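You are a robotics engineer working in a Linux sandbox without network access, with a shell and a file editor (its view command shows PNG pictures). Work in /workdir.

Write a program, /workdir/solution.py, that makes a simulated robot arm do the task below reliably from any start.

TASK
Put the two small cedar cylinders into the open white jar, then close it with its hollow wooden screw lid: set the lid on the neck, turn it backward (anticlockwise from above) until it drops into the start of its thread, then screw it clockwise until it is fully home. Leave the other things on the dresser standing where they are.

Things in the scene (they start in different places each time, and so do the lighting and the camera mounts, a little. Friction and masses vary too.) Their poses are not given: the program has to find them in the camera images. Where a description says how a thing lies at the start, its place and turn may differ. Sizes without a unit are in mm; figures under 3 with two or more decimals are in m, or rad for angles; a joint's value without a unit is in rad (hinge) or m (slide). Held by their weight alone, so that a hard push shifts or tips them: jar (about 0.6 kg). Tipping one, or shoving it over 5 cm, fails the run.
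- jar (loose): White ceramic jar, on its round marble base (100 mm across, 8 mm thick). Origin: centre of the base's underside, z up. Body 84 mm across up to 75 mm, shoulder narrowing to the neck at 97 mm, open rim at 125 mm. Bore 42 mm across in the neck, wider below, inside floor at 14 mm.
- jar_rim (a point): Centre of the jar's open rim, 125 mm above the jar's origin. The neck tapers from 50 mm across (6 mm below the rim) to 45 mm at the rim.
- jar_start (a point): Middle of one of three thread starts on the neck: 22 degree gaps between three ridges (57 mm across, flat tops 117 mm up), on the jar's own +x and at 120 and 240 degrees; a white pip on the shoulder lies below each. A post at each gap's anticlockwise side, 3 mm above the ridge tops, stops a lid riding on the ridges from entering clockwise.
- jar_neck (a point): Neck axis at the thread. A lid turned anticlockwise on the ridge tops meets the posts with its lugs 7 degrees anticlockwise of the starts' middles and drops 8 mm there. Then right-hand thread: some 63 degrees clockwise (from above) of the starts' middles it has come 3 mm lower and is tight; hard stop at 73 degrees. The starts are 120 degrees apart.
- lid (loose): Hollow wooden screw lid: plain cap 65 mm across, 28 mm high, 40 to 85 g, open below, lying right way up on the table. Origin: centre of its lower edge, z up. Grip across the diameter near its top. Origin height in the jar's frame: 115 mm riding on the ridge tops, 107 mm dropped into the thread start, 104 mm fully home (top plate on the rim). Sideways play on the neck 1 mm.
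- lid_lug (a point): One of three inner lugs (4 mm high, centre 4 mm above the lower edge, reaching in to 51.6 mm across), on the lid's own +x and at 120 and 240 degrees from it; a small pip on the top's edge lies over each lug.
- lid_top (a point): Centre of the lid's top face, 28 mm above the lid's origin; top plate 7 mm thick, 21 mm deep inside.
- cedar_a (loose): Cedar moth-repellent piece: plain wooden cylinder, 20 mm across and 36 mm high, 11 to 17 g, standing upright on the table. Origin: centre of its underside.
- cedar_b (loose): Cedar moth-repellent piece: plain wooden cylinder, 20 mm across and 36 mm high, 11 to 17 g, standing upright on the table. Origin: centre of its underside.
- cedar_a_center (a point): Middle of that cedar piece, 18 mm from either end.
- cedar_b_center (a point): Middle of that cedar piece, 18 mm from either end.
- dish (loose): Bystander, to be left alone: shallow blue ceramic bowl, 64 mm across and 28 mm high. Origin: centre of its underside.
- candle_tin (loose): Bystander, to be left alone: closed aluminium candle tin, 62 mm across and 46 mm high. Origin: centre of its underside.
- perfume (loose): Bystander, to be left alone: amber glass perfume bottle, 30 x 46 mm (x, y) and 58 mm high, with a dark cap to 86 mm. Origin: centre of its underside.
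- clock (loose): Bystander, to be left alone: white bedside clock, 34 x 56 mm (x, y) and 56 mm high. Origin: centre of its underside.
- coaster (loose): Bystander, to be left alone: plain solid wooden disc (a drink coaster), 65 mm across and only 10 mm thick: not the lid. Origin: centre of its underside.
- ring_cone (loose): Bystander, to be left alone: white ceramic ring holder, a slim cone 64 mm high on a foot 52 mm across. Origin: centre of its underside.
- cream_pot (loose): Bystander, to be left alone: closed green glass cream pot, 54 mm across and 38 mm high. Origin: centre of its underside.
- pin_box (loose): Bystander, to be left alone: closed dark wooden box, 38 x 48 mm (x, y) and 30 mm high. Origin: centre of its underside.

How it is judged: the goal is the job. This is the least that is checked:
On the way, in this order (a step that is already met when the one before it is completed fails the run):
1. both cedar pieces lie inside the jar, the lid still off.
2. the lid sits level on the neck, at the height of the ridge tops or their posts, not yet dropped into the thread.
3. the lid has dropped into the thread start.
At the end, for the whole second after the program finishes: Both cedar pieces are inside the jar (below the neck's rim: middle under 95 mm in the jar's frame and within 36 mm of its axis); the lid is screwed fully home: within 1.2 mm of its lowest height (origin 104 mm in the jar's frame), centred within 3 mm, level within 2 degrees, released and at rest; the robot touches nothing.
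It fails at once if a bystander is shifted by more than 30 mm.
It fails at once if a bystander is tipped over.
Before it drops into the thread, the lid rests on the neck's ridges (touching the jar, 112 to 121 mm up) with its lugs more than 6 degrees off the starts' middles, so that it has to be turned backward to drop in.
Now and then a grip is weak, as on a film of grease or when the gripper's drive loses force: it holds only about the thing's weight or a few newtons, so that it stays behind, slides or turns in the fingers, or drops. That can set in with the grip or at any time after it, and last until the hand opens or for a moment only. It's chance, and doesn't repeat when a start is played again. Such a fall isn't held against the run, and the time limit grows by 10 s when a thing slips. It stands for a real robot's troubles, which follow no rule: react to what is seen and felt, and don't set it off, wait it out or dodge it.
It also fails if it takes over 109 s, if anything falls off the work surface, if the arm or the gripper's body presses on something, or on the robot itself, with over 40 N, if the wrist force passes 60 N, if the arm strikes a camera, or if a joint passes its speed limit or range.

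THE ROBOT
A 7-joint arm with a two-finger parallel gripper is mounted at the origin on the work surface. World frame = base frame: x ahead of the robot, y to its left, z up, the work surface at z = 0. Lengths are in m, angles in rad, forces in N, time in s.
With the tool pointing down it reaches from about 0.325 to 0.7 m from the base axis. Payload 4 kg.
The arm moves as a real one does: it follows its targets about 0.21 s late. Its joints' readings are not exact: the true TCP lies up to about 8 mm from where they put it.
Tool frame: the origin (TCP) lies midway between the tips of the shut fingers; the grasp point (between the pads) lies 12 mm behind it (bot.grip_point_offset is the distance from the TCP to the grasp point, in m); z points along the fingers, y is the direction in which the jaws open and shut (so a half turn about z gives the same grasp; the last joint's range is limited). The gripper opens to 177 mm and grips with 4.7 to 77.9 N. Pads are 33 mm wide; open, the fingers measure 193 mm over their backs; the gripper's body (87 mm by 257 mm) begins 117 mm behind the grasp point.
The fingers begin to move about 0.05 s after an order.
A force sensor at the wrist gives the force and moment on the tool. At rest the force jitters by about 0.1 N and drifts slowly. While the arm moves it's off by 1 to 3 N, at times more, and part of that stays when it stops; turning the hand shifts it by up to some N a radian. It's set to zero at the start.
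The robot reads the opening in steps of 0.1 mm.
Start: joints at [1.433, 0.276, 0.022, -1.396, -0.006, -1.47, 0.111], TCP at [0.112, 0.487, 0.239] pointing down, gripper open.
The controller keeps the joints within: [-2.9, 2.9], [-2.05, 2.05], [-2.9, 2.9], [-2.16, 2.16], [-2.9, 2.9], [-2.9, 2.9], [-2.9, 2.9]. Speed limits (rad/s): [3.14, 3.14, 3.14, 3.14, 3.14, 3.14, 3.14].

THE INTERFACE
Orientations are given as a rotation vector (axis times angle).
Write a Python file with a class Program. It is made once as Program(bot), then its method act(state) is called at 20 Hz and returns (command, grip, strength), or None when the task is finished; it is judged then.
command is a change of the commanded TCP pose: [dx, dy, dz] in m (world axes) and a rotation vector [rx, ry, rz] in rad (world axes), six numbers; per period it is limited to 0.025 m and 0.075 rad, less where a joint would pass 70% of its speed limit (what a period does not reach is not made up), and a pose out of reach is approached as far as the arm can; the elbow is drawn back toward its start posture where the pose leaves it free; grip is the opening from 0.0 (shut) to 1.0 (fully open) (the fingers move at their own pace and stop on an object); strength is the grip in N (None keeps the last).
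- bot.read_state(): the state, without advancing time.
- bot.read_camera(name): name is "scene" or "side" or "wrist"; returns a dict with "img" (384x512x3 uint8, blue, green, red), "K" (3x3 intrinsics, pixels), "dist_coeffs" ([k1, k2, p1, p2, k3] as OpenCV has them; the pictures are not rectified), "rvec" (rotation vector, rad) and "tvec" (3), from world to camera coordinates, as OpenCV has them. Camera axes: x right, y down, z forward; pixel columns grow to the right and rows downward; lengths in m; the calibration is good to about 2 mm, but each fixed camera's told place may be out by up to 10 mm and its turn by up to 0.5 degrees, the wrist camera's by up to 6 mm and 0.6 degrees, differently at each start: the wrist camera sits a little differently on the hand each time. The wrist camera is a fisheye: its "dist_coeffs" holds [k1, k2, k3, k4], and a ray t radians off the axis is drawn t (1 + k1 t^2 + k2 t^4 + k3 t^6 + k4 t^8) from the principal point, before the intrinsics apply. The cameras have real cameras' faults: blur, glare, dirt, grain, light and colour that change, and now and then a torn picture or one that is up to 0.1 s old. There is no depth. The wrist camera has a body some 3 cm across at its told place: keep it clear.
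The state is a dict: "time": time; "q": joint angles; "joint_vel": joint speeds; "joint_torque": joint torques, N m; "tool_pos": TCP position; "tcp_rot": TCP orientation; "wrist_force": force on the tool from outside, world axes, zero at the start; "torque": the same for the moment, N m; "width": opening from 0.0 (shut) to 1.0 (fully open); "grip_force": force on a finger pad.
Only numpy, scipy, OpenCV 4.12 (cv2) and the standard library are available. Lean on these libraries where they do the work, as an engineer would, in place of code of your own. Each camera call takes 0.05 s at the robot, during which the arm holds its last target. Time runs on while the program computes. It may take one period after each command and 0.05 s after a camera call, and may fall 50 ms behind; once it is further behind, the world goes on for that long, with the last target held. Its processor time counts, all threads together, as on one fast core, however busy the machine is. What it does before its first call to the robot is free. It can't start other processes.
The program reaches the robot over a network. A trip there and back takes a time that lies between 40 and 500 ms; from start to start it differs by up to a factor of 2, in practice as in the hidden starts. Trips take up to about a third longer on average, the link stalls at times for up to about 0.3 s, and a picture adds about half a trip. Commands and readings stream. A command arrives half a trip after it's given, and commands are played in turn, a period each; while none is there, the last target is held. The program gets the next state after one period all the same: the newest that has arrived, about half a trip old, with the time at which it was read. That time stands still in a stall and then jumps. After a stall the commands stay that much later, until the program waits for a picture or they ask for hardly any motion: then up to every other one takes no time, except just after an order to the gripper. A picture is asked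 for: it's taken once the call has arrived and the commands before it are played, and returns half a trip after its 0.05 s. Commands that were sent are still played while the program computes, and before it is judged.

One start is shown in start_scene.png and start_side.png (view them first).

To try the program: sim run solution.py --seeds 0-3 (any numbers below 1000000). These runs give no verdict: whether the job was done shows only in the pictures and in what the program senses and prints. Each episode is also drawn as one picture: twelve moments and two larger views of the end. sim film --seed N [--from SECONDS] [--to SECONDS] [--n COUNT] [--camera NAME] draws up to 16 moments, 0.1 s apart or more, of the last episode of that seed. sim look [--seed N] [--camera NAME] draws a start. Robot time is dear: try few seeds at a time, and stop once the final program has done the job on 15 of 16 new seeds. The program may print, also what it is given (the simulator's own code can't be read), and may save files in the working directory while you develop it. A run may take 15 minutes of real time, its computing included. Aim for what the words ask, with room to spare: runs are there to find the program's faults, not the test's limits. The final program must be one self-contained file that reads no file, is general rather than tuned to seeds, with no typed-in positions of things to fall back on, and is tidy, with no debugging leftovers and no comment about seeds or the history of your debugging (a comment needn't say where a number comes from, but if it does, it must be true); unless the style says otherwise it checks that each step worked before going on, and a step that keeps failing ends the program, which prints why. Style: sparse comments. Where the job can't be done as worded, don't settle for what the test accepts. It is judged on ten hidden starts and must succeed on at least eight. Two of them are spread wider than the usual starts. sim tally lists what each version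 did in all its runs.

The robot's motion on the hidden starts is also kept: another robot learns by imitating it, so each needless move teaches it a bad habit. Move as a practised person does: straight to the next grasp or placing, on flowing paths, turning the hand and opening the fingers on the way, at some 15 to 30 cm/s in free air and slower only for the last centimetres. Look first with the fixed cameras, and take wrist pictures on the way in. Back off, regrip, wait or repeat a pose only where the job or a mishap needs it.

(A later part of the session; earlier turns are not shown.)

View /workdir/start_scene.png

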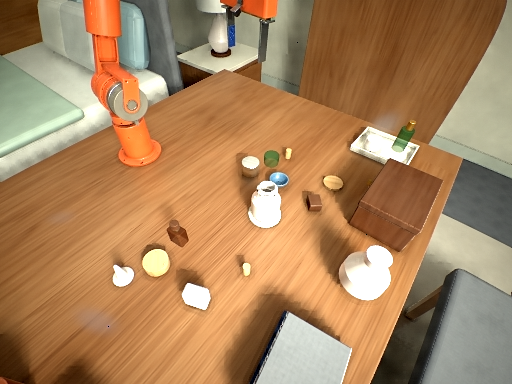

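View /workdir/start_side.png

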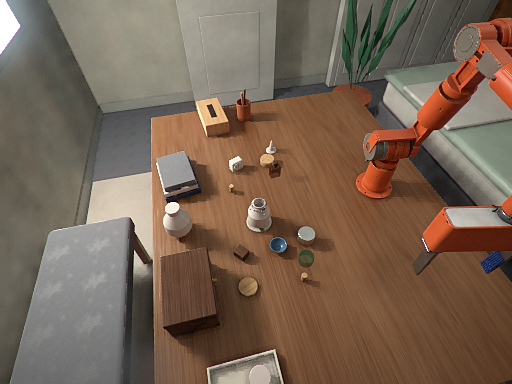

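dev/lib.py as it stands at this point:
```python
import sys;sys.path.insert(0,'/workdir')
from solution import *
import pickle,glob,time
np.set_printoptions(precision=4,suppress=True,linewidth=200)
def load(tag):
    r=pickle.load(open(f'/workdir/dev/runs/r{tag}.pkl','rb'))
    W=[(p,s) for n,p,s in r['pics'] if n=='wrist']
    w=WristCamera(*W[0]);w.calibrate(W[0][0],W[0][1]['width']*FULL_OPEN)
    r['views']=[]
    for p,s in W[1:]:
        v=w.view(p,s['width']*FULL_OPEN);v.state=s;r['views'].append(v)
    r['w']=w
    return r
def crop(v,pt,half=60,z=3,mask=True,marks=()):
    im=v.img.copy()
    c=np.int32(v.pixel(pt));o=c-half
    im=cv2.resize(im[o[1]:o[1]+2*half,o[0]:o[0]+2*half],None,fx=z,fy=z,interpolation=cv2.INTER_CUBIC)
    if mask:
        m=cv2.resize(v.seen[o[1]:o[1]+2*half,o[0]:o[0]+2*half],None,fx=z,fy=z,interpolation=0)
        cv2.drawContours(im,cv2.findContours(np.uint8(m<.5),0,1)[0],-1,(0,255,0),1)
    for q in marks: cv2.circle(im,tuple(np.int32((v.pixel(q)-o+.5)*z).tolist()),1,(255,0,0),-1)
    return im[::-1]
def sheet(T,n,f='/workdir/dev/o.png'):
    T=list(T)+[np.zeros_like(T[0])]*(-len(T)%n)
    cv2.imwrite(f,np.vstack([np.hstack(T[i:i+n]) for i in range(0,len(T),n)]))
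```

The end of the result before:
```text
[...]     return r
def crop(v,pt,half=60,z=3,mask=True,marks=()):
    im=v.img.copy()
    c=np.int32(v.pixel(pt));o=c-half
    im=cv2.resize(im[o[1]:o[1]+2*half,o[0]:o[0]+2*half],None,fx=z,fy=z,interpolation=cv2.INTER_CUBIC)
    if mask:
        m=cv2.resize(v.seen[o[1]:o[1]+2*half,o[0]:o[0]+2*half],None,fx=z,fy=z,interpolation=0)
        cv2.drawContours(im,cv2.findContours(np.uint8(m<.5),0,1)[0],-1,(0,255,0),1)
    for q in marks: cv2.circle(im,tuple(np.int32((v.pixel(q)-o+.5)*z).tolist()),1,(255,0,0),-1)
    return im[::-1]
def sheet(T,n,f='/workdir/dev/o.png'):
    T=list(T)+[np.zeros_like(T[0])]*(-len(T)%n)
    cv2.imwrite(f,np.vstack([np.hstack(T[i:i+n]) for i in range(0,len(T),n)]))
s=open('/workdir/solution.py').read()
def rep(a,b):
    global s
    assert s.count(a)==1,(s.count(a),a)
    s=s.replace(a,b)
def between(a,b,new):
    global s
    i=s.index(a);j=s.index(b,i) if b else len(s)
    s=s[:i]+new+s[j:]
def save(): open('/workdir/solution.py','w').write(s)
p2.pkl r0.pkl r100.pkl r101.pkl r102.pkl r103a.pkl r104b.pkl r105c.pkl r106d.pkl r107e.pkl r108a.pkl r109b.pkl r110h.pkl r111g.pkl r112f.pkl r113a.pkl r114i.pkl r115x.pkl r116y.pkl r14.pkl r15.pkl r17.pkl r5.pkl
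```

```bash
cd /workdir/dev && cat out_115x.txt out_112f.txt out_116y.txt out_102.txt | sed "s/array//g; s/  */ /g"
```

```bash
cd /workdir/dev && for f in out_*.txt; do echo "== $f: jar z $(grep fit_jar $f | sed 's/array//; s/[][(),]/ /g' | awk '{printf "%s ", $5}') | hand $(grep fit_lid $f | sed 's/array//g; s/[][(),]/ /g' | awk '{printf "%s/%s ", $5,$9}')"; done; cat out_111g.txt | sed "s/array//g; s/  */ /g"
```

```text
seed 115: ran (58.21 s, 0.38 s of it while the program computed)
 peaks (forces smoothed over 0.04 s; joint_speed as a share of its limit): {'wrist_N': 17.29, 'joint_speed': 0.4}
 printed:
 3.5 fit_cedar (([446.6, 270.8, 0. ]), ([-9.4, 11.7]), None)
 4.9 grasp (True, 19.5, 15.0)
 7.2 fit_jar (([451. , -19.9, 0.2]), 0.92)
 8.6 fit_jar (([450.8, -18.9, 1.8]), 0.58)
 10.3 fit_cedar (([645.3, 87.1, 0. ]), ([-5.8, 14.1]), None)
 11.7 grasp (True, 19.5, 15.0)
 13.7 fit_jar (([450.9, -19.3, 0. ]), 1.08)
 15.0 fit_jar (([451.2, -19.1, 2.8]), 0.88)
 16.9 fit_lid (([ 554.8, -220.3, 1.1]), 0.89, ([-11.9, -8.6, 105.1]))
 16.9 fit_lid (([ 555. , -220.8, 2.3]), 0.89, ([-11.5, -8.4, 103.9]))
 16.9 lid_angle (54, 0.48)
 18.3 grasp (True, 64.3, 20.0)
 18.3 pick_lid ('start', ([2. , 1.05]))
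 20.4 fit_lid (([451.7, -21.7, 148.2]), 0.78, ([-1.1, -0.3, 14.6]))
 20.4 lid_angle (58, 0.46)
 23.9 lower (False, 128.4)
 28.3 lower (True, 128.9)
 Taking a new grip of the lid.
 31.2 fit_lid (([449.8, -19.2, 111.6]), 0.68, ([-1.1, -0.8, 49.3]))
 31.2 lid_angle (-23, 1.16)
 31.2 fit_jar (([451.6, -19.3, 0. ]), 0.7)
 32.7 grasp (True, 64.3, 20.0)
 33.0 fit_lid (([449.6, -19. , 112.2]), 0.79, ([-0.2, -0.2, 8.5]))
 33.0 lid_angle (-25, 1.29)
 33.0 regrip True
 35.2 tighten 120.3
 36.3 tighten 120.3
 36.3 screw_home False
 Taking a new grip of the lid.
 39.4 fit_lid (([474.1, -29.2, 119.6]), 0.69, ([23.6, 8.3, 41.4]))
 39.4 lid_angle (-23, 0.34)
 39.4 fit_jar (([436.1, -16.7, -0.8]), 0.22)
 41.2 grasp (False, 60.9, 19.3)
 41.2 regrip None
 Taking a new grip of the lid.
 42.7 fit_lid (([449. , -26.1, 112.6]), 0.66, ([-2.3, 8. , 48.7]))
 42.7 lid_angle (-5, 1.18)
 42.7 fit_jar (([450.9, -24.9, 0.2]), 0.64)
 44.3 grasp (True, 64.2, 20.0)
 44.5 fit_lid (([448.9, -26.1, 112.6]), 0.79, ([-0.2, -0.3, 9.2]))
 44.5 lid_angle (-5, 1.13)
 44.5 regrip True
 46.8 tighten 121.4
 48.0 tighten 121.4
 48.0 screw_home False
 Taking a new grip of the lid.
 51.1 fit_lid (([472. , -35.5, 121.6]), 0.71, ([22.1, 8.6, 39.8]))
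 51.1 lid_angle (-14, 0.09)
 51.5 fit_lid (([472.1, -35.4, 120.3]), 0.71, ([21.6, 9. , 42.2]))
 51.5 lid_angle (-17, 0.1)
 51.8 fit_lid (([472.1, -35.3, 119.7]), 0.71, ([21.6, 9.1, 42.9]))
 51.8 lid_angle (-17, 0.16)
 51.8 fit_jar (([434.7, -23.8, 0. ]), 0.29)
 53.5 grasp (False, 60.9, 19.2)
 53.5 regrip None
 Taking a new grip of the lid.
 55.1 fit_lid (([472.5, -37.8, 118.9]), 0.71, ([22.3, 12.3, 42.4]))
 55.1 lid_angle (-15, 0.24)
 55.1 fit_jar (([433.7, -29.9, -0.8]), 0.31)
 56.8 grasp (False, 60.1, 18.9)
 56.8 regrip None
 Stopped: the lid could not be screwed home.
seed 115 drawn, picture: /workdir/pics/film_52_115.png
1 run
seed 112: ran (48.78 s, 0.27 s of it while the program computed)
 peaks (forces smoothed over 0.04 s; joint_speed as a share of its limit): {'wrist_N': 13.12, 'joint_speed': 0.36}
 printed:
 4.4 fit_cedar (([512.4, -92.3, 0. ]), ([-0.6, 11.8]), None)
 5.9 grasp (True, 19.5, 15.0)
 7.9 fit_jar (([431.2, 113.9, 0.2]), 0.95)
 9.3 fit_jar (([431.7, 115.5, -0.2]), 0.92)
 11.3 fit_cedar (([ 478. , -127.4, 0. ]), ([ 1. , 12.6]), None)
 12.7 grasp (True, 19.5, 15.0)
 14.8 fit_jar (([431.7, 114. , 0.2]), 1.06)
 16.8 fit_jar (([431.8, 115.5, 0. ]), 1.0)
 19.0 fit_lid (([571.2, 409.2, 0.8]), 0.85, ([ 0.5, -15.4, 106.2]))
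 19.0 fit_lid (([571.1, 409.2, 0.5]), 0.85, ([ 0.3, -15.4, 106.4]))
 19.0 lid_angle (-54, 0.98)
 20.6 grasp (True, 64.2, 20.0)
 20.6 pick_lid ('start', ([70. , 4.71]))
 23.2 fit_lid (([433.2, 119.2, 145.3]), 0.86, ([-0.2, -0.8, 17.8]))
 23.2 lid_angle (-54, 0.93)
 26.0 lower (True, 131.9)
 28.1 fit_lid (([431.3, 114.8, 113.2]), 0.78, ([-0.1, 0.4, 47.9]))
 28.1 lid_angle (21, 1.36)
 28.1 fit_jar (([431.7, 115.1, 0.5]), 0.78)
 29.7 grasp (True, 64.2, 20.0)
 30.2 fit_lid (([431.2, 115.4, 113.1]), 0.83, ([-0.1, -0.5, 12. ]))
 30.2 lid_angle (27, 1.11)
 30.2 regrip False
 INJECT 29.725 [0.431 0.115 0.125]
 32.4 lower (False, 118.0)
 34.0 lower (False, 113.8)
 34.0 enter (True, 35, 113.8)
 36.3 tighten 102.4
 36.6 fit_lid (([426.3, 125. , 93.2]), 0.55, ([-7.5, -7.6, 9.1]))
 36.6 lid_angle (-51, 0.71)
 36.6 screw_home False
 38.7 fit_lid (([431.5, 114. , 113.7]), 0.76, ([-0.3, 1. , 47.4]))
 38.7 lid_angle (19, 1.31)
 38.7 fit_jar (([431.6, 115. , 0.5]), 0.78)
 40.4 grasp (True, 64.2, 20.0)
 40.6 fit_lid (([431.4, 114.5, 113.4]), 0.85, ([-0.1, -0.5, 12.2]))
 40.6 lid_angle (25, 0.99)
 40.6 regrip False
 43.0 lower (False, 118.5)
 43.4 lower (True, 117.6)
 43.4 enter (True, 37, 117.6)
 45.8 tighten 114.5
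 46.1 fit_lid (([431. , 115.8, 100.9]), 0.83, ([-0.4, -0.8, 13.5]))
 46.1 lid_angle (23, 1.05)
 46.1 screw_home True
seed 112 drawn, picture: /workdir/pics/film_47_112.png
1 run
seed 116: ran (33.02 s, 0.28 s of it while the program computed)
 peaks (forces smoothed over 0.04 s; joint_speed as a share of its limit): {'wrist_N': 25.57, 'joint_speed': 0.48}
 printed:
 3.8 fit_cedar (([515.4, 219.1, 0. ]), ([-0.6, 2.1]), None)
 5.2 grasp (True, 19.5, 15.0)
 7.2 fit_jar (([596.6, 104.4, -1. ]), 1.01)
 8.7 fit_jar (([597.1, 104.2, -1.8]), 0.87)
 10.5 fit_cedar (([535.3, -64.4, 0. ]), ([4.2, 6.6]), None)
 11.9 grasp (True, 19.5, 15.0)
 13.9 fit_jar (([597.3, 104.1, -0.5]), 0.97)
 15.4 fit_jar (([597.4, 104. , -1.2]), 0.94)
 17.0 fit_lid (([436.5, 124.7, 2.1]), 0.92, ([ -0.9, -5.6, 105.6]))
 17.0 fit_lid (([435.9, 124.7, -0.1]), 0.91, ([ -1.5, -5.8, 107.8]))
 17.0 lid_angle (-59, 1.1)
 18.5 grasp (True, 64.3, 20.0)
 18.5 pick_lid ('start', ([46. , 4.85]))
 20.4 fit_lid (([593.6, 103.5, 149.5]), 0.79, ([-0.6, 0. , 13. ]))
 20.4 lid_angle (56, 0.83)
 23.2 lower (True, 127.2)
 25.4 lower (True, 126.4)
 27.6 lower (False, 120.2)
 27.7 lower (True, 119.3)
 27.7 enter (True, 39, 119.3)
 30.0 tighten 116.0
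 30.3 fit_lid (([596.6, 104.8, 103. ]), 0.78, ([-0.4, 0.1, 13. ]))
 30.3 lid_angle (57, 0.97)
 The lid is home, 11.4 mm below where this grip began to turn it.
 30.3 screw_home True
seed 116 drawn, picture: /workdir/pics/film_51_116.png
1 run
seed 102: ran (37.64 s, 0.21 s of it while the program computed)
 peaks (forces smoothed over 0.04 s; joint_speed as a share of its limit): {'wrist_N': 15.96, 'joint_speed': 0.33}
 printed:
 4.5 fit_cedar (([637.6, 79.1, 0. ]), ([1.6, 9.1]), None)
 6.0 grasp (True, 19.5, 15.0)
 7.8 fit_jar (([522. , 42.6, -0.8]), 0.8)
 9.4 fit_jar (([522.1, 43. , 0. ]), 0.73)
 11.6 fit_cedar (([ 377. , -206.6, 0. ]), ([ 2. , 14.4]), None)
 13.0 grasp (True, 19.5, 15.0)
 15.3 fit_jar (([522.3, 42.5, -1.8]), 0.94)
 16.9 fit_jar (([522.5, 43.1, 0.2]), 0.89)
 19.0 fit_lid (([519.7, -77.8, 0.6]), 0.88, ([-11.1, -10.7, 103.9]))
 19.0 fit_lid (([519.6, -77.7, 0.5]), 0.88, ([-11.3, -10.6, 104. ]))
 19.0 lid_angle (-15, 0.78)
 20.5 grasp (True, 64.3, 20.0)
 20.5 pick_lid ('start', ([52. , 3.25]))
 The lid slipped from the fingers.
 22.3 fit_lid (([513.9, -80. , 3.6]), 0.94, ([ 0.6, 4.1, 102.2]))
 22.3 fit_lid (([513.9, -79.6, 1.6]), 0.93, ([ 0.2, 3.8, 104.2]))
 22.3 lid_angle (-3, 0.69)
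 23.8 grasp (True, 64.3, 20.0)
 23.8 pick_lid ('start', ([52. , 3.25]))
 26.9 fit_lid (([524. , 43. , 150.9]), 0.78, ([-0.5, -0.3, 13.4]))
 26.9 lid_angle (0, 0.68)
 29.5 lower (True, 127.8)
 32.0 lower (False, 120.7)
 32.2 lower (True, 120.0)
 32.2 enter (True, 39, 120.0)
 34.5 tighten 116.6
 34.9 fit_lid (([521.3, 45.9, 101.7]), 0.76, ([-0.6, -0.8, 14.8]))
 34.9 lid_angle (-1, 1.29)
 34.9 screw_home True
seed 102 drawn, picture: /workdir/pics/film_35_102.png
1 run
```

```text
== out_0.txt: jar z -1.5 -2.3 -1.5 -2.3  | hand 3.3/105. -2.4/110.6 145.5/16.9 98.7/17.7 
== out_100.txt: jar z -1.5 -1.8 -1. -2.  | hand 2.1/105.4 -1./108.6 148.6/14.5 101.3/15.5 
== out_101.txt: jar z -1.5 -1.8 -0.8 -0.5  | hand 2.3/104. 0.3/106. 148.6/14.7 102.2/14.4 
== out_102.txt: jar z -0.8 0. -1.8 0.2  | hand 0.6/103.9 0.5/104. 3.6/102.2 1.6/104.2 150.9/13.4 101.7/14.8 
== out_103a.txt: jar z -0.2 0.2 -1. -1.  | hand 0.8/106.3 -0.6/107.6 149.8/14. 101.9/14. 
== out_104b.txt: jar z -1.5 2.3 -1. 2.  | hand 1.5/104.6 1.9/104.1 150.8/12. 120.5/41.4 120.8/41.1 121.1/40.9 120.6/41.4 2.9/103.6 2.4/104.1 147.8/14.7 101.7/15.2 
== out_105c.txt: jar z -1.2 4. -1. 2.3 0.5  | hand 1.9/106. 2.3/105.6 151.2/13.2 118.9/42.7 121.8/40.1 119.3/42.8 118.9/43.3 -8.1/112.8 0.9/103.8 145.5/17.5 116.9/38.7 123.5/38.1 125./36.9 122./40. 122.2/39.7 -1.8/109.2 -3.3/103.5 -4.4/103.8 -4.7/104.6 2.9/102.5 -0.1/100.3 4.8/95.2 4.4/95.4 
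== out_106d.txt: jar z -1.2 -2.5 -0.8 -2.5  | hand -0.8/105.1 -2.2/106.5 147.1/15.4 100.6/7.2 101.9/23.9 101.2/14.2 101.9/24.2 100.9/15.2 
== out_107e.txt: jar z 0.2 0.8 -0.8 1.8  | hand 3.6/102.4 1.9/98.5 1.8/98.6 147.9/14.8 102.5/11.9 103.2/23.3 102.5/14.1 
== out_108a.txt: jar z -2. 0. -1. -1.5  | hand 1.1/106.9 -0.2/108.2 148.7/14.2 102.1/13.8 
== out_109b.txt: jar z -0.5 -1.5 -0.2 0.  | hand 2.9/103.3 0.8/105.4 3.3/98.4 1.2/100.5 150.7/12. 103.5/12.7 
== out_110h.txt: jar z -0.5 2.5 -0.5 -3.  | hand 0.4/105.9 -1.8/108.1 1.5/105.3 -1.9/108.7 150.4/14.3 103.4/13.6 
== out_111g.txt: jar z 0. -1.2 -2.5  | hand 
== out_112f.txt: jar z 0.2 -0.2 0.2 0. 0.5 0.5  | hand 0.8/106.2 0.5/106.4 145.3/17.8 113.2/47.9 113.1/12. 93.2/9.1 113.7/47.4 113.4/12.2 100.9/13.5 
== out_113a.txt: jar z 0. 0. -1.5 1.5  | hand 1.1/104.9 1./105. 148./14.6 101.9/14.8 
== out_114i.txt: jar z -1.5 -1. -0.2 -2.8  | hand 1.5/105.2 -1.5/108.2 147.6/15.2 102.1/14.7 
== out_115x.txt: jar z 0.2 1.8 0. 2.8 0. -0.8 0.2 0. -0.8  | hand 1.1/105.1 2.3/103.9 148.2/14.6 111.6/49.3 112.2/8.5 119.6/41.4 112.6/48.7 112.6/9.2 121.6/39.8 120.3/42.2 119.7/42.9 118.9/42.4 
== out_116y.txt: jar z -1. -1.8 -0.5 -1.2  | hand 2.1/105.6 -0.1/107.8 149.5/13. 103./13. 
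== out_14.txt: jar z -2. -3.3 -2. -2.3  | hand -1.9/109.9 -2.5/110.5 145./17.7 99.4/17. 
== out_15.txt: jar z  | hand 
== out_17.txt: jar z 0. -0.5 0.2  | hand 4./103.6 1.2/106.4 149.5/13.4 101.9/14.4 
== out_5.txt: jar z -0.5 -3. -2.3 -2. 0.  | hand -1.1/109.3 -2./110.2 153.3/9.8 112./14.2 116.1/10.9 101.4/14.2 
seed 111: ran (78.31 s, 4.9 s of it while the program computed)
 peaks (forces smoothed over 0.04 s; joint_speed as a share of its limit): {'wrist_N': 10.15, 'joint_speed': 0.37}
 printed:
 3.8 fit_cedar (([446.7, 205.2, 0. ]), ([-0.3, 0.3]), None)
 5.4 grasp (True, 19.5, 15.0)
 INJECT 7.35 [ 0.499 -0.128 0.17 ]
 8.0 fit_jar (([ 496.8, -119.9, 0. ]), 1.01)
 A cedar piece slipped from the fingers.
 11.0 fit_cedar (([524.4, 233.7, 0. ]), ([-6.6, 1.8]), None)
 12.4 grasp (True, 19.5, 15.0)
 15.0 fit_jar (([ 496.8, -119.8, -1.2]), 1.07)
 16.5 fit_jar (([ 496.1, -120.6, -2.5]), 0.76)
 18.4 search_cedar [([ 0.37200001, -0.5 , 0. ])]
 21.4 fit_cedar None
 21.9 fit_cedar None
 22.4 fit_cedar None
 22.9 fit_cedar None
 28.0 search_cedar [([ 0.447 , -0.28400001, 0. ])]
 30.4 fit_cedar None
 30.8 fit_cedar None
 31.3 fit_cedar None
 31.8 fit_cedar None
 37.0 search_cedar [([ 0.56699997, -0.083 , 0. ])]
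 40.4 fit_cedar None
 40.9 fit_cedar None
 41.4 fit_cedar None
 41.8 fit_cedar None
 43.8 search_cedar [([ 0.47999999, -0.46399999, 0. ])]
 47.7 fit_cedar None
 48.2 fit_cedar None
 48.6 fit_cedar None
 49.1 fit_cedar None
 51.2 search_cedar [([ 0.465 , -0.27500001, 0. ])]
 53.2 fit_cedar None
 53.6 fit_cedar None
 54.1 fit_cedar None
 54.6 fit_cedar None
 59.5 search_cedar [([0.59399998, 0.235 , 0. ])]
 62.7 fit_cedar None
 63.2 fit_cedar None
 63.6 fit_cedar None
 64.1 fit_cedar None
 66.2 search_cedar [([ 0.447, -0.368, 0. ])]
 69.9 fit_cedar None
 70.3 fit_cedar None
 70.8 fit_cedar None
 71.3 fit_cedar None
 73.4 search_cedar [([ 0.414, -0.233, 0. ])]
 75.3 fit_cedar None
 75.8 fit_cedar None
 76.2 fit_cedar None
 76.7 fit_cedar None
 Stopped: the cedar pieces could not be brought to the jar.
seed 111 drawn, picture: /workdir/pics/film_50_111.png
1 run
```

```bash
cd /workdir/dev && cat > t5.py <<'E'
from lib import *
T=[]
for tag in ['115x','112f','106d','107e','105c','104b','5']:
    r=load(tag)
    for v in r['views']:
        s=v.state
        if s['width']*FULL_OPEN>0.08 and abs(s['tool_pos'][2]-.162)<.045 and apart(s['tool_pos'],r['jar'])<.03:
            g=at(s['tool_pos'],.112)
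            out=[]
            marks=[]
            for span in (.006,.02):
                p,f=fit_lid(v,g,span,.008); out.append(((p*1e3-at(g,0)*1e3).round(1),round(f,2),tint(v,p+LID_HEIGHT),round(float(v.contrast(LID_TOP,p[None],PALE,.2,2.5)[0]),2)))
                marks+=list(p+LID_HEIGHT+.032*spokes(24))
            print(len(T),tag,round(s['time'],1),round(s['tool_pos'][2],3),out)
            T.append(crop(v,g+LID_HEIGHT,90,2,marks=marks))
sheet(T,5)
E
python t5.py
```

View /workdir/dev/o.png

```text
0 115x 31.2 0.161 [(array([ -1.2,   0.7, 111.5]), 0.68, 'wood', 0.18), (array([ -1.3,   0.6, 111.1]), 0.68, 'wood', 0.18)]
1 115x 39.4 0.162 [(array([ -2.6,  -0.1, 111.2]), 0.64, 'wood', 0.28), (array([ -2.5,  -0.2, 111.3]), 0.64, 'wood', 0.29)]
2 115x 42.7 0.162 [(array([ -2.4,  -7.5, 112.5]), 0.66, 'wood', 0.35), (array([ -2.4,  -7.5, 112.5]), 0.66, 'wood', 0.35)]
3 115x 51.1 0.162 [(array([ -3.6,  -0.9, 111.5]), 0.7, 'wood', 0.26), (array([ 21.4,  -9.3, 117.8]), 0.7, 'wood', 0.59)]
4 115x 51.5 0.163 [(array([ -3.6,  -1.9, 112.5]), 0.71, 'wood', 0.25), (array([ 21. , -10.3, 119.3]), 0.7, 'wood', 0.61)]
5 115x 51.8 0.162 [(array([ -3.7,  -1.9, 112.2]), 0.7, 'wood', 0.26), (array([ 21.1, -10.4, 118.8]), 0.7, 'wood', 0.6)]
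6 115x 55.1 0.162 [(array([ -3.9,  -7.5, 111.9]), 0.72, 'wood', 0.32), (array([ 21.5, -12.9, 114.9]), 0.71, 'wood', 0.64)]
7 112f 28.1 0.161 [(array([ -0.3,  -0.7, 113.2]), 0.78, 'wood', 0.38), (array([ -0.5,  -0.5, 112.9]), 0.78, 'wood', 0.38)]
8 112f 38.7 0.162 [(array([ -0.3,  -1.1, 113. ]), 0.76, 'wood', 0.39), (array([ -0.2,  -1.1, 113.2]), 0.76, 'wood', 0.39)]
9 106d 38.5 0.127 [(array([ -1.2,   0.6, 102. ]), 0.9, 'wood', 0.54), (array([ -1.2,   0.7, 102.2]), 0.9, 'wood', 0.55)]
10 106d 45.6 0.126 [(array([  0.4,   0.2, 101.8]), 0.81, 'wood', 0.52), (array([  0.3,   0.2, 101.8]), 0.81, 'wood', 0.53)]
11 107e 34.8 0.127 [(array([  0.3,   0.2, 103.3]), 0.77, 'wood', 0.28), (array([  0.2,   0.2, 103.3]), 0.77, 'wood', 0.28)]
12 105c 26.1 0.162 [(array([ 11.8,  -5.1, 107.5]), 0.57, 'other', 0.58), (array([ 16.3,  -6.3, 118.1]), 0.7, 'other', 0.65)]
13 105c 26.6 0.162 [(array([ 11.8,  -4.6, 109. ]), 0.46, 'other', 0.39), (array([ 17.,  -7., 120.]), 0.56, 'other', 0.57)]
14 105c 27.1 0.162 [(array([ 11.8,  -5. , 109. ]), 0.59, 'other', 0.56), (array([ 16.3,  -6.4, 118.1]), 0.7, 'other', 0.66)]
15 105c 27.6 0.162 [(array([ 11.8,  -5.1, 109. ]), 0.58, 'other', 0.56), (array([ 15.9,  -6.5, 117.8]), 0.7, 'other', 0.66)]
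16 105c 54.2 0.156 [(array([ -1.4,  -1.2, 115.3]), 0.78, 'wood', -0.32), (array([ 24.2,  -9. , 115.9]), 0.73, 'wood', 0.71)]
17 105c 58.1 0.162 [(array([ -2.1,  -4.1, 113.9]), 0.83, 'wood', -0.32), (array([ 24.1,  -9.9, 116. ]), 0.73, 'wood', 0.76)]
18 105c 58.6 0.162 [(array([ -1.9,  -2.7, 115.2]), 0.86, 'wood', -0.36), (array([ 24. ,  -9.1, 115.4]), 0.75, 'wood', 0.76)]
19 105c 59.1 0.162 [(array([ -1.8,  -2.7, 115.2]), 0.81, 'wood', -0.32), (array([ 23.9,  -9.2, 114.7]), 0.74, 'wood', 0.73)]
20 105c 59.6 0.162 [(array([ -1.9,  -2.7, 115.2]), 0.83, 'wood', -0.34), (array([ 23.9,  -9.1, 114.5]), 0.74, 'wood', 0.74)]
21 104b 23.4 0.162 [(array([ 11.8,  -4.7, 112.2]), 0.69, 'other', 0.65), (array([ 15.6,  -5.7, 120. ]), 0.75, 'other', 0.74)]
22 104b 23.9 0.162 [(array([ 11.8,  -4.3, 111.2]), 0.69, 'other', 0.66), (array([ 15.9,  -5.3, 120.2]), 0.76, 'other', 0.75)]
23 104b 24.4 0.162 [(array([ 11.8,  -3.7, 111. ]), 0.69, 'other', 0.65), (array([ 16.3,  -4.8, 120.5]), 0.78, 'other', 0.76)]
24 104b 24.9 0.162 [(array([ 11.8,  -4.1, 110.5]), 0.68, 'other', 0.64), (array([ 16.5,  -5.2, 120.2]), 0.77, 'other', 0.75)]
25 5 34.1 0.126 [(array([ -0.7,  -0.4, 113.9]), 0.83, 'wood', 0.55), (array([ -0.7,  -0.4, 113.8]), 0.83, 'wood', 0.55)]
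```

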